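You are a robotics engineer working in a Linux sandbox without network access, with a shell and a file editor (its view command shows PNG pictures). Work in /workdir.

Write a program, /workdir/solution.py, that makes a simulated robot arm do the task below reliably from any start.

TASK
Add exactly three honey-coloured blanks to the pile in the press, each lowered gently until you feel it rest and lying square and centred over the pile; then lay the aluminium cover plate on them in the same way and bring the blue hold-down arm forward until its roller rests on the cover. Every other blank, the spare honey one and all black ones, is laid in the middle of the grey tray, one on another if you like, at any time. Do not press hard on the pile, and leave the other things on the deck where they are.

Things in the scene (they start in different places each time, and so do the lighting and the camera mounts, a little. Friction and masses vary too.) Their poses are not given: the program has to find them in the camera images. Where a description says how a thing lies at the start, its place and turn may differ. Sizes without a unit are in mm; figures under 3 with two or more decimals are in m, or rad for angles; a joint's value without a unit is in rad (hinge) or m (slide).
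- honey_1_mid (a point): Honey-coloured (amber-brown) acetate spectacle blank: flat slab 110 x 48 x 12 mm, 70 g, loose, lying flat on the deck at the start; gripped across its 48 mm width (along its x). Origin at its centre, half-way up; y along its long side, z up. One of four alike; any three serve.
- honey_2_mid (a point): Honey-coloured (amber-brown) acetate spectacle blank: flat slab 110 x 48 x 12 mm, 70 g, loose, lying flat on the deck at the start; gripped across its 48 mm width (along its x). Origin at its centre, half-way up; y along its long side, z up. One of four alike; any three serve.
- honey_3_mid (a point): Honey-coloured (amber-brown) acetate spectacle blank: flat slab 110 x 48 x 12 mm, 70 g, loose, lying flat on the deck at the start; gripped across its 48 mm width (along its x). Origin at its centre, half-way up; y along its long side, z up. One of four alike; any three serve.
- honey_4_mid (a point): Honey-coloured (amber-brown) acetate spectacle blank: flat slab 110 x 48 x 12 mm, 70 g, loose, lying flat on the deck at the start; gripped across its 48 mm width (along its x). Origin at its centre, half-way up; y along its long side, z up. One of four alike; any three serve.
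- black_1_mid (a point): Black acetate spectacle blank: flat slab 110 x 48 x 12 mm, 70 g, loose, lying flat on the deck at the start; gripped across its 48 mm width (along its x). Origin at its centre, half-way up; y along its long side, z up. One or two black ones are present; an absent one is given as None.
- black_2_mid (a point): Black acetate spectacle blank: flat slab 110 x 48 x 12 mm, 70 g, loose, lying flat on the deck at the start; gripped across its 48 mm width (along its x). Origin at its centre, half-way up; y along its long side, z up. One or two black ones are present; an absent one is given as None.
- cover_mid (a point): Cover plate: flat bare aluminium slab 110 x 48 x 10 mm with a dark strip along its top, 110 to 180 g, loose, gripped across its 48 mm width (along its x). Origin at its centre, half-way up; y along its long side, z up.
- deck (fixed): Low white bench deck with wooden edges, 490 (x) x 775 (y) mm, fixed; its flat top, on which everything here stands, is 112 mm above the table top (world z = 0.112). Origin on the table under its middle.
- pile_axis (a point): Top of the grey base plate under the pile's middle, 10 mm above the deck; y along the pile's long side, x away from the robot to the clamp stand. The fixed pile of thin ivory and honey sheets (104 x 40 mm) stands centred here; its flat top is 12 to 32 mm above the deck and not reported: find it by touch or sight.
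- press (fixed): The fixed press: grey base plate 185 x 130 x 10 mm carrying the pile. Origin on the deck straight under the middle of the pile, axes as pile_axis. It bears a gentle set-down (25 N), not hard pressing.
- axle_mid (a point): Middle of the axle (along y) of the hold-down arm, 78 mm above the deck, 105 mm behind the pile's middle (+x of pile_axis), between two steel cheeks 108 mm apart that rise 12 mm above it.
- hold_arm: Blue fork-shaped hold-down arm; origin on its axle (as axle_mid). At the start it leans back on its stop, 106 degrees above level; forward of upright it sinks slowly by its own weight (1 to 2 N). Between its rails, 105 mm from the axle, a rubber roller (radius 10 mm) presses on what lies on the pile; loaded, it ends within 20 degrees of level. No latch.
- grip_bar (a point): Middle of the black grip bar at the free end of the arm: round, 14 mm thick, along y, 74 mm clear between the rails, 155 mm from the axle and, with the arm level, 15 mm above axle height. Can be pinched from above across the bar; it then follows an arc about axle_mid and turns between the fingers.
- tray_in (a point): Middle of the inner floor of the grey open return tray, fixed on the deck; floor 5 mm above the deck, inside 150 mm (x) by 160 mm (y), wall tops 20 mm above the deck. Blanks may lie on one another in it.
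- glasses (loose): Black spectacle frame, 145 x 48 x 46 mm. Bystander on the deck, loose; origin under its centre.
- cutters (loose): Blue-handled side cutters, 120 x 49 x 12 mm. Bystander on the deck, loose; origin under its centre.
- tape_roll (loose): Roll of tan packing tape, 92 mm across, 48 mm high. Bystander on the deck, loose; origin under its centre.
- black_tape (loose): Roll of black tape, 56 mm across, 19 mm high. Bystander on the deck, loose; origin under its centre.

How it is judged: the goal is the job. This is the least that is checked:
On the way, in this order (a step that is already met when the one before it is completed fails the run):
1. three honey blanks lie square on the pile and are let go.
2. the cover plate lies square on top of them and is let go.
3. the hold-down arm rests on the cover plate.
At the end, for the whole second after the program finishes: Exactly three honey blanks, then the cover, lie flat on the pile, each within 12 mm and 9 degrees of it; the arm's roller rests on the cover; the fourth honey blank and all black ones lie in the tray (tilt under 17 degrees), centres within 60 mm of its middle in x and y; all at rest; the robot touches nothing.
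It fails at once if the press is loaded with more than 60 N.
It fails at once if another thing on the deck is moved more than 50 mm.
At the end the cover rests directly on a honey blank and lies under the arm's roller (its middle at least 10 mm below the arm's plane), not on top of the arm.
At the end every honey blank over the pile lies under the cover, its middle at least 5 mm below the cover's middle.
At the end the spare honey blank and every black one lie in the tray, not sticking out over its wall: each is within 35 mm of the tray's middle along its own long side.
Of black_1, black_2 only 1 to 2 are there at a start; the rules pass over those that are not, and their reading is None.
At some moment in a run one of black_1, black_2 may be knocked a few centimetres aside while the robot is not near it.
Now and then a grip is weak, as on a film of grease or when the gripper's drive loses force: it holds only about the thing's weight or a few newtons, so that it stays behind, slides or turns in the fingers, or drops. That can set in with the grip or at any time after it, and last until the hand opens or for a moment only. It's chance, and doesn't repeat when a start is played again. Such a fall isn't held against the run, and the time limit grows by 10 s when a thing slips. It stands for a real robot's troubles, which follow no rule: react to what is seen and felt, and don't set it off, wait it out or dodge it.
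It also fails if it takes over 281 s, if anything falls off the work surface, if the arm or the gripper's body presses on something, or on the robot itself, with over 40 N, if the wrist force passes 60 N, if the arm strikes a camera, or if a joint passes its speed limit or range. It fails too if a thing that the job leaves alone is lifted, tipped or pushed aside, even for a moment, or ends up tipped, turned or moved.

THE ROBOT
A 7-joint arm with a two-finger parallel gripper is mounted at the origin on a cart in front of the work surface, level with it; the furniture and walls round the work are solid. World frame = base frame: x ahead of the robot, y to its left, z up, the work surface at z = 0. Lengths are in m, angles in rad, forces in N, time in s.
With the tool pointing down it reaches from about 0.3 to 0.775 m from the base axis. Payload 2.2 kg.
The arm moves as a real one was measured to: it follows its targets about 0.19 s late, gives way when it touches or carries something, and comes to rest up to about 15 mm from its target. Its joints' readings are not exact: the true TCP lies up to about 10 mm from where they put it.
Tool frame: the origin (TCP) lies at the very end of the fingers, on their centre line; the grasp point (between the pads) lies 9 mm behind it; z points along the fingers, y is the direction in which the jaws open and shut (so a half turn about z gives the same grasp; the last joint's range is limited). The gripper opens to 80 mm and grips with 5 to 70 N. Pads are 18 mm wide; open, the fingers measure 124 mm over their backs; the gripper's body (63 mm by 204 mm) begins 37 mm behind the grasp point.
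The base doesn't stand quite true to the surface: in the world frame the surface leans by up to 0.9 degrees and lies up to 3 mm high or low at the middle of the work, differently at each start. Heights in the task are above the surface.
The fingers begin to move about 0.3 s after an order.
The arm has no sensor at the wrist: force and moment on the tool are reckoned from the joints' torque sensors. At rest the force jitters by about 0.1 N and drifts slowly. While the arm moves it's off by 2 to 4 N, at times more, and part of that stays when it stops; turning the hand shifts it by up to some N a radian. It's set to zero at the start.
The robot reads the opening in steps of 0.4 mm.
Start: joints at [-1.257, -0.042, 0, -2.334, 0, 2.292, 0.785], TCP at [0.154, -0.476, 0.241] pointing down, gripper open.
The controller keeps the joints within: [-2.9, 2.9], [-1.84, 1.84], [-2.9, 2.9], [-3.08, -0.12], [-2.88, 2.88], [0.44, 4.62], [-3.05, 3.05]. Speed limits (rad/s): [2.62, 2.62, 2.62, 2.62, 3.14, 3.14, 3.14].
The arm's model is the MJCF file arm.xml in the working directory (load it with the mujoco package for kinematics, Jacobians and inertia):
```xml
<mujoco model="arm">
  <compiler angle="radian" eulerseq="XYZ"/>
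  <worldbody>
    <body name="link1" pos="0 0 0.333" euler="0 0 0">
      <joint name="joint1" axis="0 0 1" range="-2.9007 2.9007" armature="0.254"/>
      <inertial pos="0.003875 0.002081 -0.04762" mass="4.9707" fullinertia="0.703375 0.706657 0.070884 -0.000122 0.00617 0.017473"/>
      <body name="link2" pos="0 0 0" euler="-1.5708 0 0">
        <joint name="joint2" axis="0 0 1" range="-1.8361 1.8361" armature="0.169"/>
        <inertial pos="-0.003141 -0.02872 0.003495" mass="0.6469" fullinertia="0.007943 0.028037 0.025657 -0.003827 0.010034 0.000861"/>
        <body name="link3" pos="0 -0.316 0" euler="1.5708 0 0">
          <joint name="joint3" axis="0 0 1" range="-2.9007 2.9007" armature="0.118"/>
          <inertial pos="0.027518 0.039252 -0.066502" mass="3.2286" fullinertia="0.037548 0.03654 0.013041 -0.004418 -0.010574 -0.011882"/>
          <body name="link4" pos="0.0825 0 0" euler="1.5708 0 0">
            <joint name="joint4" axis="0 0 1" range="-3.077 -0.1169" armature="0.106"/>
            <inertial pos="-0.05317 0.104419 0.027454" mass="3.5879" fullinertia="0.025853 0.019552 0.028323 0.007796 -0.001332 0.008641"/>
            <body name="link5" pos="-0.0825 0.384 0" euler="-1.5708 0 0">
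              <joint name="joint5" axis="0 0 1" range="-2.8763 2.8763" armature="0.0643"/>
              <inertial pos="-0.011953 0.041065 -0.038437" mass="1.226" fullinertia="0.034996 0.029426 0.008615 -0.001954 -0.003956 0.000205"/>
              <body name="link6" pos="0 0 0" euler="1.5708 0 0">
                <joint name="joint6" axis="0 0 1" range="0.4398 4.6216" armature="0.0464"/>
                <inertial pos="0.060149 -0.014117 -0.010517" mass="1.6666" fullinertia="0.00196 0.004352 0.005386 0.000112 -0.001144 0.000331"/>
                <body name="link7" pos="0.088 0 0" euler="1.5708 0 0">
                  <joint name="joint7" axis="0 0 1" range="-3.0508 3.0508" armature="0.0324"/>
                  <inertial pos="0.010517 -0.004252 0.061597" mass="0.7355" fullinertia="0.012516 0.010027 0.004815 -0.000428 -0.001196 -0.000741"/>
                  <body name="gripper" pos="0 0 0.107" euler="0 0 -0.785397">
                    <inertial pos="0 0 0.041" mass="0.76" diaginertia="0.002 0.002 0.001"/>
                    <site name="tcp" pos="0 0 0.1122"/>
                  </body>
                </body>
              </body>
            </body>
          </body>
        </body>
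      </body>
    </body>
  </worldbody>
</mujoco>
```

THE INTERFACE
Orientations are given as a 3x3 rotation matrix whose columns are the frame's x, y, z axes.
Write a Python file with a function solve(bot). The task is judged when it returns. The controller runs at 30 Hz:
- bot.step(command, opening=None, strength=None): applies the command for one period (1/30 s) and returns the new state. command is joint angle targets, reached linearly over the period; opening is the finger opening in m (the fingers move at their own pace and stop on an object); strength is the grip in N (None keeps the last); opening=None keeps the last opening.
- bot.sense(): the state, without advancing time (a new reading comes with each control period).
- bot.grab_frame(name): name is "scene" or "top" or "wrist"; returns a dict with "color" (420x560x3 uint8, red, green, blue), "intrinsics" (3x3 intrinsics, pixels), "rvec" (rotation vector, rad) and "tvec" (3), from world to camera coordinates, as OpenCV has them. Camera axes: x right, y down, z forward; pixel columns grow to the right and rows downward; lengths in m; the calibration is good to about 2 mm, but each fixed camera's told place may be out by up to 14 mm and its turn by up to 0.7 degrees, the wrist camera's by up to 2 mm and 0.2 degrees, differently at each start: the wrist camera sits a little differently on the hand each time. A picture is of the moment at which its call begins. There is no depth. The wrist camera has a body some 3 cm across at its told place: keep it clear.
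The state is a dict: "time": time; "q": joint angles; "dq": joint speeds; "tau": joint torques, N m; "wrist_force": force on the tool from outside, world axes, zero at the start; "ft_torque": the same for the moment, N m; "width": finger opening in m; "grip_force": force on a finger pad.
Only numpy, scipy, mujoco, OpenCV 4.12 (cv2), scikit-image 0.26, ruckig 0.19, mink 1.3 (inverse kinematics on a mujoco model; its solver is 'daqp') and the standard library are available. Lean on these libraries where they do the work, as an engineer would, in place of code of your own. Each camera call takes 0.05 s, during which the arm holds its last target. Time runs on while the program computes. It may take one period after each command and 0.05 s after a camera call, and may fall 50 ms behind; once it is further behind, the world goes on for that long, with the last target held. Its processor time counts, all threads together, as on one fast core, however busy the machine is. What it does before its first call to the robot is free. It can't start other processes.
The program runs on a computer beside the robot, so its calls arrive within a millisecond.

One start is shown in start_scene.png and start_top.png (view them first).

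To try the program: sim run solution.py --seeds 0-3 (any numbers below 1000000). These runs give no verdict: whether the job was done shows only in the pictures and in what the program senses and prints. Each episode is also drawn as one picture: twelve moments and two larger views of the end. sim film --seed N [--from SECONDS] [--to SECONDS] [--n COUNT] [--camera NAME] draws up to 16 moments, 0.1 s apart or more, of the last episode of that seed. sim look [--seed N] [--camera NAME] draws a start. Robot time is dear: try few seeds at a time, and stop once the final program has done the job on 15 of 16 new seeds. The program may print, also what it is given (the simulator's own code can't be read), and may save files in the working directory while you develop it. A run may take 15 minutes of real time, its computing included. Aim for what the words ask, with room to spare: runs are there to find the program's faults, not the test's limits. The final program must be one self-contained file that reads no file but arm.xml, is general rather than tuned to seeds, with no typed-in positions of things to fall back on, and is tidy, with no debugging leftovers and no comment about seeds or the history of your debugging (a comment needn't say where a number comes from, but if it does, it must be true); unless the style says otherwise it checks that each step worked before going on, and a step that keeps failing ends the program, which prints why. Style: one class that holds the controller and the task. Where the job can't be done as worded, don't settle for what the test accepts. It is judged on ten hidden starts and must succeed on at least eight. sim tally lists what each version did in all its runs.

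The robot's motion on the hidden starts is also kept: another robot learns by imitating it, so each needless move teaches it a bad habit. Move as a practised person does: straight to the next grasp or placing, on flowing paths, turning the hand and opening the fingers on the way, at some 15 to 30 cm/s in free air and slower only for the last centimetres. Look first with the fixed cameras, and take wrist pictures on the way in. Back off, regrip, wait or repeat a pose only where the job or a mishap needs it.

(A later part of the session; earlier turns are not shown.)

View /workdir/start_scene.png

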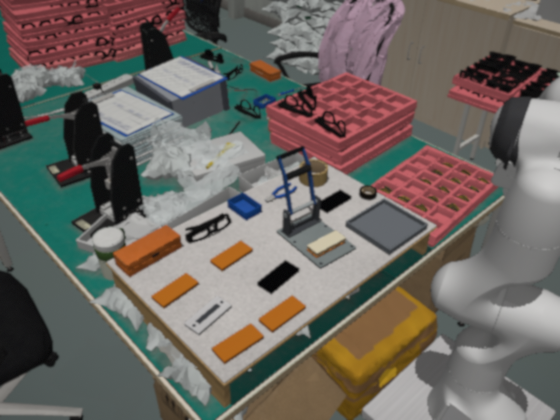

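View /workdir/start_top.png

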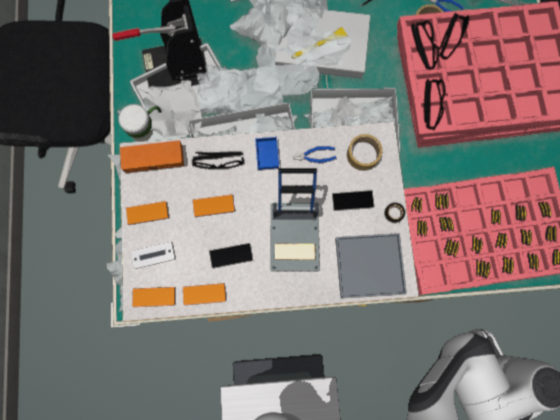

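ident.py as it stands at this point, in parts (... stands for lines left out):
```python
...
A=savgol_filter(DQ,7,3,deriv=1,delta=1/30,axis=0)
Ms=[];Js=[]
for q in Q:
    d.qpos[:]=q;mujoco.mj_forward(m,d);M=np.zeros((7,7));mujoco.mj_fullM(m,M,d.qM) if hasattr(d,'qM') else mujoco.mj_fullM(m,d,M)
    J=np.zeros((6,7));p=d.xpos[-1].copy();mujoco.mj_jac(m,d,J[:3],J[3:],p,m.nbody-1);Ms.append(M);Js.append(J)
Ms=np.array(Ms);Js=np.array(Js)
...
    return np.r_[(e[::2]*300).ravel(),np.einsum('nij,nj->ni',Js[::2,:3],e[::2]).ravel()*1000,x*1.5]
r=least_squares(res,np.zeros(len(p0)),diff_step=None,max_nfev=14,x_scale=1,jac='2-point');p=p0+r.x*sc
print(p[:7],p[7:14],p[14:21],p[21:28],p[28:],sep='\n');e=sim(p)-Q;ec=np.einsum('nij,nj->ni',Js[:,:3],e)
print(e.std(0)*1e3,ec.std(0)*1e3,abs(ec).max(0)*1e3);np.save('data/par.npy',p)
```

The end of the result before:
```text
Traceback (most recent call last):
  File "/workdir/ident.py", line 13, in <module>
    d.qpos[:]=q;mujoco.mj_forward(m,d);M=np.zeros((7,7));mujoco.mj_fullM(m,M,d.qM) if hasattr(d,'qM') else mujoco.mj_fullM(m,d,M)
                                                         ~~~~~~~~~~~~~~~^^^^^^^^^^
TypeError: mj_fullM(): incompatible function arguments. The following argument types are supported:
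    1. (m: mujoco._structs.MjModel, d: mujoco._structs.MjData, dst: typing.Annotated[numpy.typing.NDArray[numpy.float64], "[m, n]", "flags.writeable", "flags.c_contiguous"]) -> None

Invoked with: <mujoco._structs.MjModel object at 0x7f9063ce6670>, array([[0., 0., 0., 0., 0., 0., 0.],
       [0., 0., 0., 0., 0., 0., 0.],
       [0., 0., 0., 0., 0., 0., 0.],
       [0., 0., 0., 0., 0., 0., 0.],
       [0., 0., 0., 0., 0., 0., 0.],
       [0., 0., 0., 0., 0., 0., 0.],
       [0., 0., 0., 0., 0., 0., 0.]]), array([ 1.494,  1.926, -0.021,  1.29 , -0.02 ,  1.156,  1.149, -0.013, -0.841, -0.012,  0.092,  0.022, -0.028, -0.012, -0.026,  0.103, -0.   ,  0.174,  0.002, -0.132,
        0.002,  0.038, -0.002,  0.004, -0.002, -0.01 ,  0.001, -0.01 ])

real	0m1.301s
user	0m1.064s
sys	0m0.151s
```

```bash
cd /workdir; sed -i "s/mujoco.mj_fullM(m,M,d.qM) if hasattr(d,'qM') else //" ident.py; time OMP_NUM_THREADS=1 python ident.py
```

```text
[32.884 26.979 22.007 18.644 30.162 23.16   5.619]
[4.628 6.109 0.458 4.839 3.205 2.084 0.677]
[0.807 0.952 0.8   0.653 0.924 0.771 0.331]
[-0.01   1.102  0.107 -0.97   0.077 -0.087 -0.003]
[415.511  17.158  43.909   2.475   0.064]
[1.412 1.581 1.355 1.574 3.137 2.136 3.134] [0.49  0.674 0.584] [1.859 1.947 2.629]

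real	0m27.352s
user	0m27.223s
sys	0m0.120s
```

```bash
cd /workdir; cat > an4.py <<'E'
import pickle,glob,numpy as np,cv2
ims=[]
for p in sorted(glob.glob('data/s*.pkl')):
    c=pickle.load(open(p,'rb'))['wrist']['color'];g=c.astype(float).mean(2)
    def e(pr,o):
        d=np.diff(pr)**2;k=d.argmax();w=d[max(k-2,0):k+3];return o+.5+np.average(np.arange(len(d))[max(k-2,0):k+3],weights=w)
    a=e(g[295:320,115:135].mean(1),295);b=e(g[295:320,422:440].mean(1),295);l=e(g[338:348,135:160].mean(0),135);r=e(g[338:348,395:420].mean(0),395)
    print('%.1f %.1f  %.1f %.1f gap %.1f mid %.1f'%(a,b,l,r,r-l,(r+l)/2)); ims.append(c[290:410,60:500])
cv2.imwrite('pics/a.png',cv2.resize(np.vstack(ims[:4]),None,fx=3,fy=3,interpolation=cv2.INTER_CUBIC)[:,:,::-1])
E
python an4.py
```

View /workdir/pics/a.png

```text
306.0 307.2  147.3 406.8 gap 259.5 mid 277.1
305.6 305.6  141.3 402.4 gap 261.0 mid 271.9
303.7 303.6  145.2 408.2 gap 263.1 mid 276.7
306.7 306.6  147.7 409.2 gap 261.5 mid 278.4
298.7 298.6  146.9 406.2 gap 259.4 mid 276.5
296.7 297.5  146.6 408.9 gap 262.3 mid 277.8
305.7 305.7  146.3 410.4 gap 264.1 mid 278.3
303.7 303.6  143.2 405.5 gap 262.4 mid 274.4
304.6 305.7  143.0 404.7 gap 261.7 mid 273.9
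304.6 304.2  143.3 401.5 gap 258.2 mid 272.4
303.7 304.1  147.7 410.0 gap 262.3 mid 278.9
305.6 306.6  148.9 407.3 gap 258.3 mid 278.1
```

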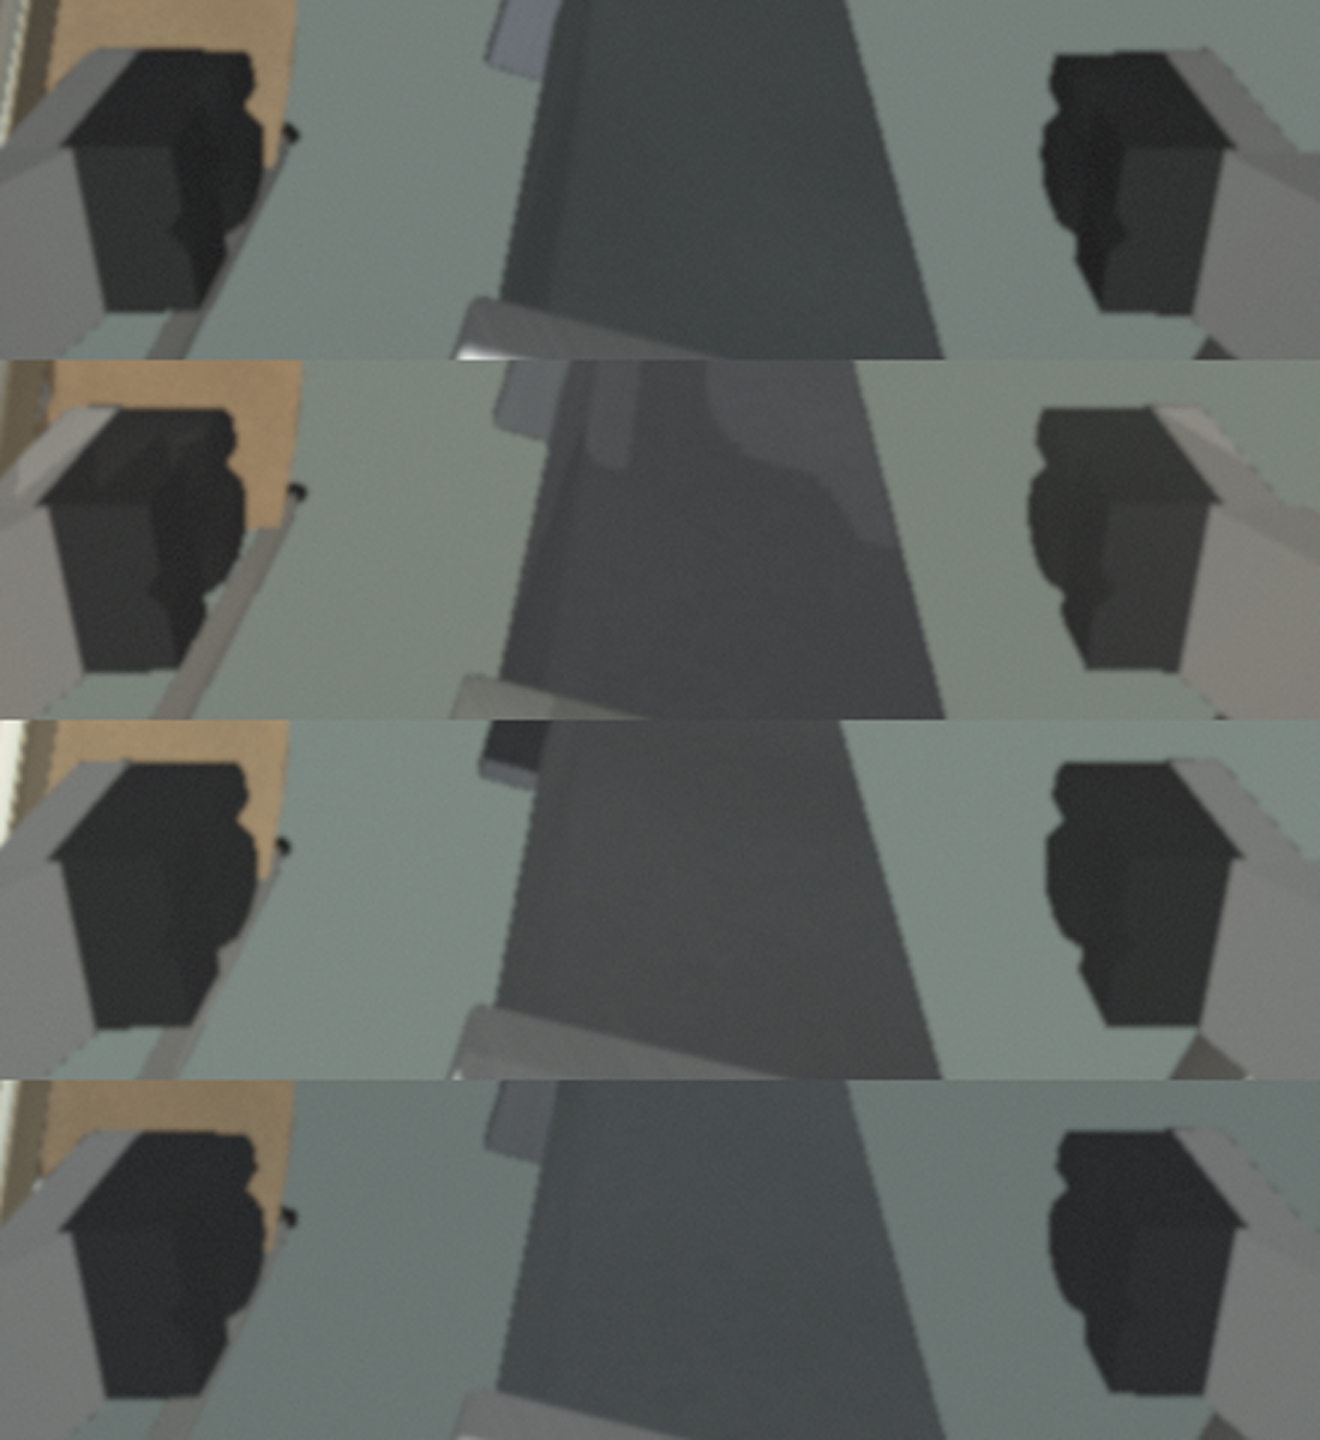

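```bash
cd /workdir; python - <<'E'
s=open('solution.py').read()
def between(a,b,new):
    global s
    i=s.index(a);j=s.index(b,i);s=s[:i]+new+s[j:]
def rep(a,b):
    global s
    assert s.count(a)==1,(s.count(a),a);s=s.replace(a,b)
rep("from scipy.optimize","from scipy.ndimage import gaussian_filter1d\nfrom scipy.optimize")
between("# The robot.","TOOL_IN_HAND",'''# The robot. Its springs, dampers (per joint, and at the flange) and friction were fitted to recorded motion.
PERIOD = 1 / 30
PREVIEW = 3 * PERIOD
LAG = PREVIEW + 0.064
JOINT_SPRING = np.diag([35.0, 27, 40, 20, 30, 23, 6])
JOINT_DAMPER = np.diag([4.4, 6.1, 3.0, 4.8, 3.2, 2.1, 0.7])
FLANGE_SPRING = np.diag([415.0] * 3 + [17.0] * 3)
FLANGE_DAMPER = np.diag([43.0] * 3 + [2.4] * 3)
FRICTION = np.array([0.8, 0.95, 0.8, 0.65, 0.9, 0.75, 0.3])
''')
between("HAND_BOXES =","WRIST_BOX",'''HAND_BOXES = [((0, 0, 0.088), (0.102, 0.0315, 0.042), 0.0),  # centre, half sizes, rounding: the gripper's body,
              ((0, 0.067, 0.092), (0.005, 0.005, 0.005), 0.015),  # the camera,
              ((0.05, 0, 0.140), (0.025, 0.015, 0.005), 0.015),  # the handle on the last link
              ((0, 0, 0.200), (0.025, 0.025, 0.050), 0.030)]  # and that link
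''')
rep("CREEP_SPEED = 0.018","CREEP_SPEED = 0.012")
rep("SLAB_OPENING = 0.068","SLAB_OPENING = 0.068\nNARROW_OPENING = 0.057")
rep("self.trim, self.nudge, self.error = np.zeros(7), np.zeros(7), np.zeros(7)","self.trim, self.error = np.zeros(7), np.zeros(7)")
rep("self.slabs, self.decoys = [], []","self.slabs, self.decoys = [], []\n        self.tall = np.zeros((0, 3))  # points on tall bystanders, as the top camera puts them")
rep("        self.held = None\n        self.arm_angle = ARM_OPEN\n","""        self.held = None
        self.unfinished = None  # a slab that a mishap has left somewhere, and where it was going
        self.setbacks = 0  # mishaps since a step last worked
        self.arm_angle = ARM_OPEN
        self.closed = False
""")
between("    def run(self):","    # ---------------------------------------------------------------- hand and arm",'''    def run(self):
        try:
            self.survey()
            while not self.closed:
                try:
                    self.do_next_step()
                except Mishap as why:
                    print(f"{self.now:.1f} s: {why}.")
                    self.setbacks += 1
                    if self.setbacks >= MAX_TRIES:
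                        raise Mishap(f"{MAX_TRIES} tries in a row failed, the last because {why}") from why
            print(f"Done after {self.now:.0f} s.")
        except Mishap as why:
            print(f"Giving up after {self.now:.0f} s: {why}.")

    def do_next_step(self):
        slab, place = self.unfinished or self.next_job()
        if slab is None:
            return self.close_press()
        self.unfinished = slab, place
        if slab.lost:
            self.find_again(slab)
        if not self.held:
            self.pick(slab)
        if not self.can_lay(slab, place):
            print(f"{self.now:.1f} s: the {slab.kind} slab needs a straighter grip.")
            self.lay(slab, self.vacant_spot())
            slab.place = None
            self.pick(slab)
        self.lay(slab, place)
        self.unfinished = None

    def next_job(self):
        """The slab to move next and where it goes: first the tray is filled, then the press."""
        loose = [s for s in self.slabs if s.place is None]
        spare = [] if any(s.kind == "honey" for s in self.tray.stack) else ["honey"]
        for place, kinds in ((self.tray, ["black"] + spare), (self.press, ["honey"]), (self.press, ["cover"])):
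            if choice := [s for s in loose if s.kind in kinds]:
                return min(choice, key=lambda s: np.linalg.norm(s.pose[:2] - place.pose[:2])), place
        return None, None

    def unchecked(self):
        return [p.stack[-1] for p in (self.tray, self.press) if p.stack and not p.stack[-1].checked]

    def pick(self, slab):
        side, hold, self.opening = self.choose_grasp(slab)
        self.strength, slab.looks = SLAB_GRIP, 0
        try:
            self.travel(lambda: compose(facing(slab.pose, side), hold), headroom=0.085, target=slab,
                        watch=self.unchecked() + [slab, self.tray, self.press])
            slab.in_hand = compose(invert(self.hand), facing(slab.pose, side)) * [0, 1, 1, 0, 0, 1]
            self.grip(2 * SLAB_HALF[slab.kind][0])
        except Mishap:
            slab.lost = self.unfinished[0] is slab
            raise
        self.held = slab

    def choose_grasp(self, slab):
        """The camera's side, the hand's pose on the slab and the opening that leave room with least ado."""
        options, costs = [], []
        bearing = np.arctan2(slab.pose[1], slab.pose[0])
        for side in slab.pose[3] + np.pi * np.arange(-2, 3):
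            last_joint = abs(bearing - side - np.pi / 4)
            if last_joint > 2.85:
                continue
            for shift, lean in itertools.product(np.linspace(-0.024, 0.024, 5), np.linspace(-0.5, 0.5, 9)):
                hold = np.array([0, shift, TIP_GAP - SLAB_HALF[slab.kind][2] + 0.007 * abs(lean), 0, 0, lean])
                options.append((side, hold))
                costs.append(last_joint + 0.5 * abs(side - self.pose[3]) + 40 * abs(shift) + 5 * abs(lean))
        poses = np.array([compose(facing(slab.pose, side), hold) for side, hold in options])
        costs = np.array(costs) + 500 * np.maximum(0.012 - self.clearance(poses), 0)
        openings = (SLAB_OPENING, NARROW_OPENING)
        costs = np.array([costs + 200 * np.maximum(0.003 - self.finger_room(poses, opening, slab), 0) + extra
                          for opening, extra in zip(openings, (0, 0.3))])
        which, best = np.unravel_index(np.argmin(costs), costs.shape)
        return *options[best], openings[which]

    def stack_height(self, place):
        return place.floor + sum(2 * SLAB_HALF[s.kind][2] for s in place.stack)

    def seat(self, slab, place):
        """Where the slab lies when it rests on the place's stack."""
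        return raised(place.pose, self.stack_height(place) + SLAB_HALF[slab.kind][2])

    def square_to(self, pose):
        """The same pose, with the camera on the side where it now is."""
        return facing(pose, 0.0 if self.pose[3] > -np.pi / 2 else -np.pi)

    def laying_pose(self, slab, seat):
        """The hand's pose that brings the slab flat on the seat, or as flat as leaning the hand can."""
        lean = slab.in_hand[5] - np.clip(slab.in_hand[5], -0.6, 0.6)
        return compose(compose(seat, [0, 0, 0.055 * abs(np.sin(lean)), 0, 0, lean]), invert(slab.in_hand))

    def can_lay(self, slab, place):
        pose = self.laying_pose(slab, self.square_to(self.seat(slab, place)))
        return abs(slab.in_hand[5]) < 0.6 and self.clearance(pose[None])[0] > 0.0015

    def vacant_spot(self):
        """The nearest spot, well clear of the press, that a slab has been taken from."""
        spots = [self.square_to(raised(self.corrected(s.surveyed), -SLAB_HALF[s.kind][2]))
                 for s in self.slabs if s.place or s is self.held]
        room = self.clearance(np.array(spots))
        best = np.argmin([np.linalg.norm(spot[:2] - self.press.pose[:2]) for spot in spots] + (room < 0.03))
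        return Record(kind="deck", pose=spots[best], floor=0.0, stack=[])

    def lay(self, slab, place):
        """Carry the held slab to the place, lower it until it rests, and let go."""
        side = self.square_to(place.pose)[3]
        slab.looks, slab.felt = 0, False
        try:
            slab.felt = self.travel(lambda: self.laying_pose(slab, facing(self.seat(slab, place), side)),
                                    headroom=0.05, watch=[slab], doubt=0.003 if place.stack else 0.005)
            if not slab.felt:
                self.look_in_hand(slab, fussy=False)
            slab.pose = compose(self.hand, slab.in_hand)
            early = slab.pose[2] - self.seat(slab, place)[2]
            if slab.felt and abs(early) < 0.006:
                place.floor += early
            elif early < -0.008 and not slab.felt:
                place.floor += early
                raise Mishap("nothing was felt under the slab")
        except Mishap as why:
            if self.state["width"] > 0.044:
                raise
            self.held, slab.pose = None, slab.last_held
            slab.lost = np.linalg.norm(slab.pose[:3] - self.seat(slab, place)[:3]) > 0.025
            if slab.lost:
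                raise
            print(f"{self.now:.1f} s: {why} just above its seat.")
            slab.pose = self.seat(slab, place)
        self.release(SLAB_OPENING, meanwhile=self.look_for_knocks)
        slab.place, slab.seat, slab.checked, slab.looks = place, self.seat(slab, place), False, 0
        place.stack.append(slab)

    def close_press(self):
        """Pinch the grip bar and lead the hold-down arm along its arc until the roller is felt on the cover."""
        def pinch(angle):
            return compose(self.press.pose, np.r_[on_arm(angle, *BAR) - [0, 0, 0.009], side, 0, 0])

        side = self.square_to(self.press.pose)[3] - self.press.pose[3]
        resting = np.arcsin((self.stack_height(self.press) + ROLLER_RADIUS - AXLE[2]) / ROLLER[0])
        self.opening, self.strength = SLAB_OPENING, BAR_GRIP
        self.travel(lambda: pinch(self.arm_angle), headroom=0.055, watch=self.unchecked(), opening=BAR_OPENING)
        try:
            self.grip(0.014)
            arc = np.array([pinch(a) for a in np.linspace(self.arm_angle, resting - 0.08, 150)])
            self.follow(arc, creep=0.08 * BAR[0] + 0.005, speed=0.17, stiff=False)
        except Mishap as why:
            print(f"{self.now:.1f} s: {why}.")
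        self.release(0.034)
        self.rise(0.07)
        self.arm_angle = self.see_arm_angle()
        while resting + 0.09 < self.arm_angle < np.pi / 2:
            self.wait(0.7)
            before, self.arm_angle = self.arm_angle, self.see_arm_angle()
            if self.arm_angle > before - 0.01:
                break
        if abs(self.arm_angle - resting) > 0.09:
            raise Mishap(f"the hold-down arm stands at {np.degrees(self.arm_angle):.0f} degrees")
        self.closed = True

    def rise(self, height):
        self.follow(np.linspace(self.pose, raised(self.pose, height), 30), brisk=True)
        self.wait(LAG, stiff=True)

    def find_again(self, slab):
        """Look for a slab that is not where it should be: first under the hand, then all over the deck."""
        self.opening = SLAB_OPENING
        if self.state["width"] > 0.040:
            self.release(SLAB_OPENING)
        ground = self.corrected(np.r_[slab.pose[:2], DECK_Z, 0, 0, 0])
        height = max(ground[2] + 0.13, self.press.pose[2] + self.stack_height(self.press) + 0.07)
        over = np.r_[slab.pose[:2], height, self.pose[3:]]
        if np.linalg.norm(over[:2] - self.pose[:2]) < 0.03 or self.clearance(over[None])[0] < 0.01:
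            self.rise(max(height - self.pose[2], 0.01))
        else:
            self.travel(lambda: over, headroom=0.0)
        slab.tumbled = True
        if self.search_under_hand(slab, ground) or self.search_from_top(slab):
            return
        lookout = np.r_[to_world(self.tray.pose, (-0.10, -0.14, 0.15)), self.pose[3], 0, 0]
        self.travel(lambda: lookout, headroom=0.0)
        self.wait(LAG)
        if not self.search_from_top(slab):
            raise Mishap(f"the {slab.kind} slab is nowhere to be seen")

''')
between("    def due(self):","    def wait(",'''    def recall(self, times):
        """The reference at past times: joint angles and poses."""
        stamps = [entry[0] for entry in self.trail]
        values = np.array([np.r_[entry[1], entry[2]] for entry in self.trail])
        return np.split(np.array([np.interp(times, stamps, column) for column in values.T]).T, [7], axis=-1)

    def lead(self, speed, acceleration):
        """How far the target must run ahead of the compliant arm to drive it at this speed and acceleration."""
        model, data = self.measured.model, self.measured.data
        jacobian, inertial = np.zeros((6, 7)), np.zeros(7)
        mujoco.mj_forward(model, data)
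        mujoco.mj_jacBody(model, data, jacobian[:3], jacobian[3:], model.body("gripper").id)
        mujoco.mj_mulM(model, data, inertial, acceleration)
        damper = JOINT_DAMPER + jacobian.T @ FLANGE_DAMPER @ jacobian
        torque = inertial + damper @ speed + FRICTION * np.tanh(speed / 0.008)
        return np.linalg.solve(JOINT_SPRING + jacobian.T @ FLANGE_SPRING @ jacobian, torque)

    def command(self, pose, stiff=True):
        """One control period: the hand follows `pose` LAG late. A stiff arm also trims away what error remains."""
        self.pose = pose
        self.trail.append((self.now + PERIOD, self.joints_for(pose), pose))
        before, q, after = self.recall(self.now + PERIOD - PREVIEW + PREVIEW * np.array([-1, 0, 1]))[0]
        lead = self.lead((after - before) / (2 * PREVIEW), (after - 2 * q + before) / PREVIEW ** 2)
        if stiff:
            error = np.clip(self.recall(self.now - LAG)[0] - self.state["q"], -0.03, 0.03)
            self.error += 0.5 * (error - self.error)
            self.trim = np.clip(self.trim + 2.0 * PERIOD * self.error, -0.06, 0.06)
        else:
            self.error *= 0.8
        self.read(self.bot.step(q + lead + self.trim + 0.6 * self.error, self.opening, self.strength))
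        self.forces.append(np.array(self.state["wrist_force"]))

''')
between("    def release(","    def felt(",'''    def release(self, opening, meanwhile=lambda: None):
        self.held, self.opening = None, opening
        wide_enough = min(max(self.state["width"] + 0.002, opening - 0.018), opening - 0.002)
        self.wait(0.1)
        meanwhile()
        self.wait(1.2, until=lambda: self.state["width"] > wide_enough)
        if self.state["width"] <= wide_enough:
            raise Mishap("the fingers do not open")

''')
between("    def ease_off(","    # ---------------------------------------------------------------- paths",'''    def ease_off(self, trim):
        """After a touch, take the reference back to where the hand has come to rest."""
        self.pose = self.recall(self.now - LAG)[1]
        self.pose[2] = self.hand[2]
        self.trim, self.error = trim, np.zeros(7)
        self.trail.clear()
        self.trail.append((self.now, self.joints_for(self.pose), self.pose))

''')
between("    def clearance(","        frames = rotation(poses)",'''    def clearance(self, poses):
        """For each pose, the least distance of hand and wrist from the press's stand and arm and tall bystanders."""
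        across, rail = np.linspace(-0.045, 0.045, 10), np.linspace(0, BAR[0], 18)
        rods = [(on_arm(0, 0, 0, across), 0.0), (on_arm(self.arm_angle, *ROLLER, across), ROLLER_RADIUS),
                (on_arm(self.arm_angle, *BAR, across), 0.007)]
        for side in (-1, 1):
            rods.append((on_arm(self.arm_angle, rail, np.interp(rail, *zip(ROLLER, BAR)), side * 0.043), 0.006))
            for edge in (-1, 1):
                rods.append((np.linspace(AXLE + [edge * 0.016, side * 0.056, -0.065],
                                         AXLE + [edge * 0.007, side * 0.056, 0.007], 7), 0.005))
        points = np.vstack([to_world(self.press.pose, np.vstack([p for p, _ in rods])),
                            self.tall + self.press.pose[:3] - self.press.surveyed[:3]])
        radii = np.concatenate([np.full(len(p), r) for p, r in rods] + [np.zeros(len(self.tall))])

''')
rep("    def curve(",'''    def finger_room(self, poses, opening, slab):
        """For each pose, the least distance of the open fingertips from the other slabs, the pile and the tray."""
        boxes = [(s.pose, (0, 0, 0), SLAB_HALF[s.kind]) for s in self.slabs if s is not slab]
        boxes.append((self.press.pose, (0, 0, 0), (0.020, 0.052, self.press.floor)))
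        for sign in (-1, 1):
            boxes.append((self.tray.pose, (sign * 0.0775, 0, 0.01), (0.0025, 0.085, 0.01)))
            boxes.append((self.tray.pose, (0, sign * 0.0825, 0.01), (0.080, 0.0025, 0.01)))
        tips = np.vstack([corners((sign * (opening / 2 + 0.007), 0, 0.004), (0.007, 0.009, 0.003)) for sign in (-1, 1)])
        tips = (tips @ rotation(poses).transpose(0, 2, 1) + poses[:, None, :3])
        return np.min([box_distance(to_local(pose, tips), *box, 0.0) for pose, *box in boxes], axis=(0, 2))

    def curve(''')
rep("        self.spare = best_spare\n","")
between("    def follow(","        # Axis 0",'''    @staticmethod
    def timing(path, creep, speed, brisk):
        """The path as a smooth function of time, and at sample times how much of its length is left."""
        steps = np.diff(path[:, :3], axis=0)
        lengths = np.linalg.norm(steps, axis=1) + 1e-7
        gone = np.r_[0, np.cumsum(lengths)]
        left = gone[-1] - gone
        arrival = CREEP_SPEED + 3.2 * np.maximum(left - creep, 0) if creep else 0.035 + 0.06 * brisk + 3.0 * left
        bends = np.linalg.norm(np.gradient(steps / lengths[:, None], axis=0), axis=1) / lengths
        paces = [1 / arrival[1:], 1 / (0.08 + 3.5 * gone[1:]), np.full(len(lengths), 1 / speed),
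                 np.sqrt(np.minimum(gaussian_filter1d(bends, 4), 100) / 1.2),
                 np.linalg.norm(np.diff(path[:, 3:], axis=0), axis=1) / lengths / TURN_SPEED]
        times = np.r_[0, np.cumsum(lengths * np.linalg.norm(paces, 6, axis=0))]
        even = np.linspace(0, times[-1], int(times[-1] / 0.02) + 8)
        samples = np.pad(make_interp_spline(times, path, k=1)(even), ((12, 12), (0, 0)), "reflect", reflect_type="odd")
        return make_interp_spline(even, gaussian_filter1d(samples, 3, axis=0)[12:-12]), times, left

    def follow(self, path, creep=0.0, speed=CRUISE_SPEED, shift=lambda: np.zeros(6), watch=(), target=None,
               stiff=True, brisk=False):
        """Run along the path, slowing towards its end, of which the last `creep` metres are felt for a touch.

        The last stretch before that waits until the hand is lined up and has seen its `target`.
        Returns whether a touch ended the move.
        """
        pose_at, times, left = self.timing(path, creep, speed, brisk)
        gate = np.interp(-creep - (0.006 if creep else 0.02), -left, times)

''')
rep("cleared, trouble, trims = shift(), not stiff,","cleared, trouble, trims = shift(), brisk or not stiff,")
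rep("self.glance(watch, np.interp(at, times, gone), remaining, cleared)","self.glance(watch, remaining)")
rep("np.abs(self.due()[1] - self.hand)","np.abs(self.recall(self.now - LAG)[1] - self.hand)")
rep("""                behind = np.abs(correction - motion.current_position[1:]) + np.abs(self.recall(self.now - LAG)[1] - self.hand)
""","""                behind = (np.abs(correction - motion.current_position[1:])
                          + np.abs(self.recall(self.now - LAG)[1] - self.hand))
""")
rep("if remaining < 0.012 and self.felt()","if remaining < 0.015 and not brisk and self.felt()")
between("        if self.held and self.state","        if np.linalg.norm(self.felt())",'''        if self.held and self.state["width"] < 0.044:
            raise Mishap(f"the {self.held.kind} slab slipped out of the fingers")
        if self.held:
            self.held.last_held = compose(self.hand, self.held.in_hand)
''')
rep("        self.press.closed = False\n","")
between("        if slanted and","        for kind, least",'''        self.scene_offset = np.zeros(6)
        if slanted and slanted.support > 0.5:
            self.press.floor = np.clip(slanted.floor, 0.012, 0.032)
            self.scene_offset = slanted.pose - self.press.pose
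''')
rep("""for hit in found]

""","""for hit in found]
        self.tall = self.find_tall(top)

    def find_tall(self, top):
        \"\"\"Points a little below the tops of the tan and orange bystanders, which reach up to the gripper's body.\"\"\"
        patch, plane = self.rectify(top, raised(self.deck, 0.04), DECK_HALF - 0.02, 0.01)
        rows, columns = np.nonzero(self.cue("honey", patch) > 0.3)
        points = np.c_[columns, rows, np.ones(len(rows))] @ plane.T
        for thing in self.slabs + [self.press]:
            points = points[box_distance(to_local(thing.pose, points), 0, (0.024, 0.055, 0.1), 0.02) > 0]
        return points[np.linalg.norm(points[:, :2] - self.press.pose[:2], axis=1) < 0.45]

""")
rep("""        if self.press or kind == "tray":
            pass
""","")
rep("""looks=0, failures=0, range=np.inf, stack=[], place=None,
                       floor""","""looks=0, range=np.inf, stack=[], place=None, lost=False, tumbled=False,
                       floor""")
between("    def in_view(","    def update(",'''    def in_view(self, thing, whole=True):
        """Whether the wrist camera now has the thing in its picture, or at least the near two thirds of it."""
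        half = {"press": (0.05, 0.06, 0), "tray": (0.08, 0.06, 0)}.get(thing.kind, (0.024, 0.058, 0))
        centre = (0, 0, 0.006)
        if not whole:
            centre, half = (0, 0.02, 0.006), (0.024, 0.036, 0)
        local = to_local(self.hand, to_world(facing(thing.pose, self.hand[3]), corners(centre, half)))
        pixels = project(Record(matrix=self.lens), local)
        return local[:, 2].mean() < -0.015 and np.all((pixels > 8) & (pixels < (552, 412)))

    def glance(self, watch, remaining):
        """Take a wrist picture if one of the watched things calls for it; returns whether one was taken."""
        if self.now < self.last_picture + 0.15:
            return False
        for thing in watch:
            distance = np.linalg.norm(self.hand[:3] - thing.pose[:3])
            if thing is self.held:
                wanted, look = thing.looks == 0 and remaining < 0.08, self.look_in_hand
            elif thing.kind in ("press", "tray"):
                wanted = thing.looks < (3 if thing.kind == "press" else 1) and not thing.stack and self.in_view(thing)
                look = self.look_at_place
            elif thing.place:
                wanted, look = not thing.checked and self.in_view(thing, distance < 0.045), self.look_at_laid
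            else:
                wanted = (remaining < 0.16 and (thing.looks == 0 or distance < CLOSE_LOOK < thing.range)
                          and self.in_view(thing, whole=distance > 0.06))
                look = self.look_at_loose
            if wanted:
                look(thing)
                return True
        return False

''')
rep("target.range < 0.08","target.range < CLOSE_LOOK")
rep("TOUCH_FORCE = 3.0","CLOSE_LOOK = 0.085  # every grasp rests on a wrist picture from no further than this\nTOUCH_FORCE = 3.0")
between("        if np.linalg.norm(pose[:3] - self.corrected","    def look_at_place",'''        untouched = thing.kind in ("press", "tray") or not (thing.tumbled or thing.moved)
        if untouched and np.linalg.norm(pose[:3] - self.corrected(thing.surveyed)[:3]) < (0.015 if self.anchors else 0.05):
            self.anchors[id(thing)] = thing.surveyed[:2], pose[:3] - thing.surveyed[:3]
        for other in self.slabs + [self.tray, self.press]:
            if other.range == np.inf and not (other.stack or other.tumbled):
                other.pose = self.corrected(other.surveyed)

''')
rep("lost=False, tumbled=False,\n                       floor","lost=False, tumbled=False,\n                       moved=False, floor")
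rep("        self.held = slab\n","        self.held, slab.moved, slab.last_held = slab, True, slab.pose\n")
between("    def look_at_loose(","    # ---------------------------------------------------------------- image",'''    def is_another(self, pose, slab):
        """Whether a pose is that of some other slab of the same kind."""
        return any(s is not slab and s.kind == slab.kind and np.all(abs(to_local(s.pose, pose[:3])) < (0.015, 0.02, 0.008))
                   and abs(facing(pose, s.pose[3])[3] - s.pose[3]) < 0.2 for s in self.slabs)

    def fit_loose(self, view, slab, hit):
        """The pose of a slab from a template match, if its outline bears that out. A tumbled slab may lie tilted."""
        guess = compose(hit.pose, [0, 0, -SLAB_HALF[slab.kind][2], 0, 0, 0])
        fit = self.fit(view, slab, guess, (0.01, 0.01, 0.006, 0.1, 0, 0, 0), (10, 4, 2))
        if slab.tumbled:
            tilted = self.fit(view, slab, guess, (0.01, 0.01, 0.01, 0.1, 0.1, 0.1, 0), (14, 8, 4, 2))
            if tilted and (not fit or tilted.support > fit.support + 0.1 or abs(tilted.pose[5]) > 0.08):
                fit = tilted
        return fit if fit and fit.support > 0.65 and not self.is_another(fit.pose, slab) else None

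    def look_at_loose(self, slab):
        view = self.picture("wrist")
        top_face = compose(slab.pose, [0, 0, SLAB_HALF[slab.kind][2], 0, 0, 0])
        for reach, turns in ((0.02, [0]), (0.06, np.linspace(-0.6, 0.6, 7))):
            for hit in self.match(view, slab.kind, top_face, np.array([reach, reach]), turns, 0.003)[:2]:
                if fit := self.fit_loose(view, slab, hit):
                    return self.update(slab, fit.pose)

    def search_under_hand(self, slab, ground):
        view = self.picture("wrist")
        hits = []
        for height in np.arange(0.012, max(self.stack_height(self.press), self.stack_height(self.tray)) + 0.02, 0.014):
            hits += self.match(view, slab.kind, raised(ground, height), np.array([0.11, 0.13]), HALF_TURN, 0.004)[:3]
        hits.sort(key=lambda hit: -hit.score)
        for hit in hits[:8]:
            if hit.score > 0.6 and (fit := self.fit_loose(view, slab, hit)):
                slab.pose, slab.lost = fit.pose, False
                return True
        return False

    def search_from_top(self, slab):
        top = self.picture("top")
        for hit in self.search_deck(top, slab.kind):
            pose = self.corrected(hit.pose)
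            known = [self.corrected(d.pose) for d in self.decoys if d.kind == slab.kind and hit.score < d.score + 0.1]
            known += [s.pose for s in self.slabs if s is not slab and s.kind == slab.kind]
            if (hit.score > 0.65 and self.unhidden(top, hit.pose)
                    and all(np.linalg.norm(k[:2] - pose[:2]) > 0.025 for k in known)):
                slab.pose, slab.lost = pose, False
                return True
        return False

    @staticmethod
    def unhidden(view, pose):
        pixels = project(view, to_world(pose, corners((0, 0, 0), (0.02, 0.04, 0))))
        return cv2.remap(view.free, pixels[None].astype(np.float32), None, cv2.INTER_NEAREST).mean() > 0.7

    def look_for_knocks(self):
        """Bring the places of the black blanks that still lie on the deck up to date."""
        blacks = [s for s in self.slabs if s.kind == "black" and not (s.moved or s.tumbled)]
        top = self.picture("top") if blacks else None
        for slab in blacks:
            hits = self.match(top, "black", raised(slab.surveyed, 0.006), np.array([0.07, 0.07]),
                              np.linspace(-0.8, 0.8, 9), 0.005)
            hits = [h for h in hits if h.score > 0.8 and self.unhidden(top, h.pose)
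                    and not self.is_another(self.corrected(raised(h.pose, -0.006)), slab)]
            if hits:
                seen = self.new_thing(top, "black", raised(hits[0].pose, -0.006)).pose
                if np.any(abs(seen - slab.surveyed) > (0.006, 0.006, 1, 0.1, 1, 1)):
                    print(f"{self.now:.1f} s: a black blank has been knocked aside.")
                    slab.surveyed, slab.pose = seen, self.corrected(seen)

    def look_in_hand(self, slab, fussy=True):
        """See whether the held slab has slid or turned in the fingers; if `fussy`, a large turn stops the move."""
        view = self.picture("wrist")
        slab.looks += 1
        best = None
        for turn in (0, -0.2, 0.2, -0.45, 0.45, -0.7, 0.7):
            guess = compose(view.hand, slab.in_hand + [0, 0, 0, 0, 0, turn])
            fit = self.fit(view, slab, guess, (0.002, 0.008, 0.004, 0.01, 0, 0.1, 0), (20, 8, 2))
            if fit and (not best or fit.support > best.support):
                best = fit
            if best and best.support > 0.8:
                break
        if best and best.support > 0.6:
            seen = compose(invert(view.hand), best.pose) * [0, 1, 1, 0, 0, 1]
            change = abs(seen - slab.in_hand)
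            if np.any(change > (1, 0.003, 0.003, 1, 1, 0.06)):
                slab.in_hand = seen
                if fussy and np.any(change > (1, 0.008, 1, 1, 1, 0.12)):
                    raise Mishap(f"the {slab.kind} slab has shifted in the fingers")

    def look_at_laid(self, slab):
        """Check that the slab last laid lies where it should; if not, it is laid again."""
        view, place = self.picture("wrist"), slab.place
        fit = self.fit(view, slab, slab.seat, (0.01, 0.01, 0.004, 0.1, 0, 0, 0), (16, 6, 2))
        slab.looks += 1
        if fit and fit.support > 0.6:
            slab.pose = fit.pose
            limits = (0.006, 0.006, 0.007, 0.07) if place is self.press else (0.015, 0.015, 0.008, 0.25)
            slab.checked = np.all(abs(compose(invert(slab.seat), fit.pose)[:4]) < limits)
        elif slab.looks < 2:
            return
        else:
            slab.checked, slab.lost = slab.felt, not slab.felt
        if not slab.checked:
            place.stack.pop()
            slab.place, slab.tumbled, self.unfinished = None, True, (slab, place)
            raise Mishap(f"the {slab.kind} slab does not lie square in the {place.kind}")
        self.setbacks = 0

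    def see_arm_angle(self):
        """The angle at which the hold-down arm's rails best cover blue in the wrist and scene pictures."""
        angles = np.radians(np.arange(-20, 108, 0.5))
        rails = on_arm(angles[:, None, None], np.linspace(0.02, 0.12, 15)[:, None], 0.0, np.array([-0.041, 0.041]))
        score = 0
        for name, press in (("wrist", self.press.pose), ("scene", self.press.surveyed + self.scene_offset)):
            view = self.picture(name)
            red, green, blue = np.moveaxis(view.color.astype(np.float32), -1, 0)
            blueness = np.clip((blue - red) / (red + green + blue + 40) - 0.08, 0, 0.15)
            points = to_world(press, rails.reshape(-1, 3))
            pixels = project(view, points).astype(np.float32)
            pixels[points[:, 2] > view.eye[2] - 0.02] = -1
            score += cv2.remap(cv2.GaussianBlur(blueness, (0, 0), 1), pixels.reshape(len(angles), -1, 2), None,
                               cv2.INTER_LINEAR).mean(axis=1)
        return angles[np.argmax(gaussian_filter1d(score, 2))]

''')
rep("# The robot. Its","HALF_TURN = np.linspace(-1.5, 1.5, 16)  # the yaws at which a slab is looked for\n\n# The robot. Its")
rep("}\n\nHALF_TURN","}\nHALF_TURN")
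rep("DECK_HALF, np.linspace(-1.5, 1.5, 16), 0.005)","DECK_HALF, HALF_TURN, 0.005)")
rep("""                if kind == "cover":
                    image = np.where(neutral, image, image.min() - 0.5).astype(np.float32) if False else image
                else:
""","""                if kind != "cover":
""")
rep("return [(thing.kind, (0, 0, 0), SLAB_HALF[thing.kind])]","return [(thing.kind, (0, 0, 0), np.array(SLAB_HALF[thing.kind]) - 0.0003)]  # less its rounded edges")
rep("""            if count > 3 and (sign_a * (eye - centre)[a] > half[a]) != (sign_b * (eye - centre)[b] > half[b]) \\
                    or count > 0 and along == 0 and half[2] == 0 and sign_b > 0:
""","""            if along != 2 and (sign_a * (eye - centre)[a] > half[a]) != (sign_b * (eye - centre)[b] > half[b]):
""")
rep("itertools.product(range(3), (-1, 1), (-1, 1)):\n            a, b","itertools.product((0, 1), (-1, 1), (-1, 1)):\n            a, b")
rep("if along != 2 and (sign_a","if (sign_a")
open('solution.py','w').write(s)
E
cat > offsim.py <<'E'
# offline arm model; vision only for the survey
import pickle,glob,sys,time,numpy as np,mujoco
import solution as S
from off import Bot
class Sim(Bot):
    def __init__(s,d,fs=1):
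        s.d=d;s.m=mujoco.MjModel.from_xml_path('arm.xml');s.D=mujoco.MjData(s.m);s.p=np.load('data/par.npy');s.p[14:21]*=fs
        s.q=np.array(d['s']['q']);s.v=np.zeros(7);s.t=0;s.T=[-1,0];s.C=[s.q,s.q];s.w=.08;s.op=.08;s.stop=.048;s.vmax=0
    def sense(s):return dict(time=s.t,q=s.q.copy(),dq=s.v,wrist_force=np.zeros(3),width=s.w,grip_force=40*(s.w<=s.stop))
    def step(s,c,op,st):
        s.T=s.T[-8:]+[s.t+1/30];s.C=s.C[-8:]+[c];p=s.p;m,d=s.m,s.D
        d.qpos[:]=s.q;mujoco.mj_forward(m,d);M=np.zeros((7,7));mujoco.mj_fullM(m,d,M);J=np.zeros((6,7));mujoco.mj_jacBody(m,d,J[:3],J[3:],m.nbody-1)
        K=np.diag(p[:7])+p[28]*J[:3].T@J[:3]+p[29]*J[3:].T@J[3:];D=np.diag(p[7:14])+p[30]*J[:3].T@J[:3]+p[31]*J[3:].T@J[3:];h=1/120
        for k in range(4):
            s.t+=h;cc=np.array([np.interp(s.t-p[32],s.T,x) for x in np.array(s.C).T]);r=M@s.v+h*(K@(cc-s.q)+p[21:28])
            for _ in range(3):s.v=np.linalg.solve(M+h*D+np.diag(h*p[14:21]/np.maximum(abs(s.v),.004)),r)
            s.q=s.q+h*s.v
        s.vmax=np.maximum(s.vmax,abs(s.v))
        s.w+=np.clip(max(op,s.stop if op==0 else 0)-s.w,-.003,.003);return s.sense()
class L(S.PressLoader):
    def command(s,pose,stiff=True):
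        super().command(pose,stiff); s.log.append((s.now,pose,s.recall(s.now-S.LAG)[1],s.hand,s.state))
        s.ik=max(s.ik,np.linalg.norm(s.planned.get_transform_frame_to_world('tcp','site').translation()-pose[:3]))
        if s.strength==S.BAR_GRIP:s.bot.stop=.014
    def glance(s,watch,rem):
        for t in watch:
            if t is not s.held and t.kind in('press',) and s.in_view(t):t.looks=1
            if t.kind in S.SLAB_HALF and t is not s.held and not t.place and rem<.16 and s.in_view(t,np.linalg.norm(s.hand[:3]-t.pose[:3])>.06):t.looks=1;t.range=np.linalg.norm(s.hand[:3]-t.pose[:3])
            if t.kind in S.SLAB_HALF and t.place and s.in_view(t,np.linalg.norm(s.hand[:3]-t.pose[:3])<.045):t.checked=True
    def felt(s):
        z=0
        if s.held and s.dest is not None:
            b=S.compose(s.hand,s.held.in_hand)[:3]-s.seat(s.held,s.dest)[:3];z=5*(b[2]<0 and np.linalg.norm(b)<.02)
        return np.array([0,0,z])
    def lay(s,a,b):s.dest=b;super().lay(a,b)
    def look_for_knocks(s):pass
    def see_arm_angle(s):return np.arcsin((s.stack_height(s.press)+.01-.078)/.105)
    def choose_grasp(s,slab):
        r=super().choose_grasp(slab);room=s.clearance(S.compose(S.facing(slab.pose,r[0]),r[1])[None])[0]
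        if r[1][1] or r[1][5] or room<.012 or r[2]<.06:print('   grasp',slab.kind,S.to_local(s.press.pose,slab.pose[:3])[:2],'side %.2f'%r[0],r[1][[1,5]],r[2],'room %.3f'%room)
        return r
    def route(s,g,h):
        p=super().route(g,h);c=s.clearance(p[::4])
        if c.min()<min(c[0],c[-1],.01)-.002:print('   tight route %.1f'%s.now,c.min(),c[0],c[-1])
        return p
for p in sorted(glob.glob('data/s*.pkl'))[int(sys.argv[1]):int(sys.argv[2])]:
    b=Sim(pickle.load(open(p,'rb')),float(sys.argv[3]) if len(sys.argv)>3 else 1);l=L(b);l.log=[];l.ik=0;l.dest=None;print(p);l.run()
    e=np.array([x[3]-x[2] for x in l.log]);print('   err',abs(e).max(0)[:3]*1e3,'ik %.4f'%l.ik,'v',b.vmax.max(),'unchecked',sum(not s.checked for s in l.slabs if s.place),'presslooks',l.press.looks,'rmin',min(np.hypot(*x[3][:2]) for x in l.log))
pickle.dump(l.log,open('data/off.pkl','wb'))
E
export OMP_NUM_THREADS=1; python offsim.py 0 1 && python an3.py data/off.pkl 0 34
```

View /workdir/pics/a.png

```text
data/s23524480.pkl
   grasp honey [ 0.251 -0.097] side 0.16 [0.  0.5] 0.068 room 0.018
Done after 59 s.
   err [3.029 2.189 3.139] ik 0.0000 v 1.4764259347185242 unchecked 0 presslooks 1 rmin 0.38940082224384154
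```

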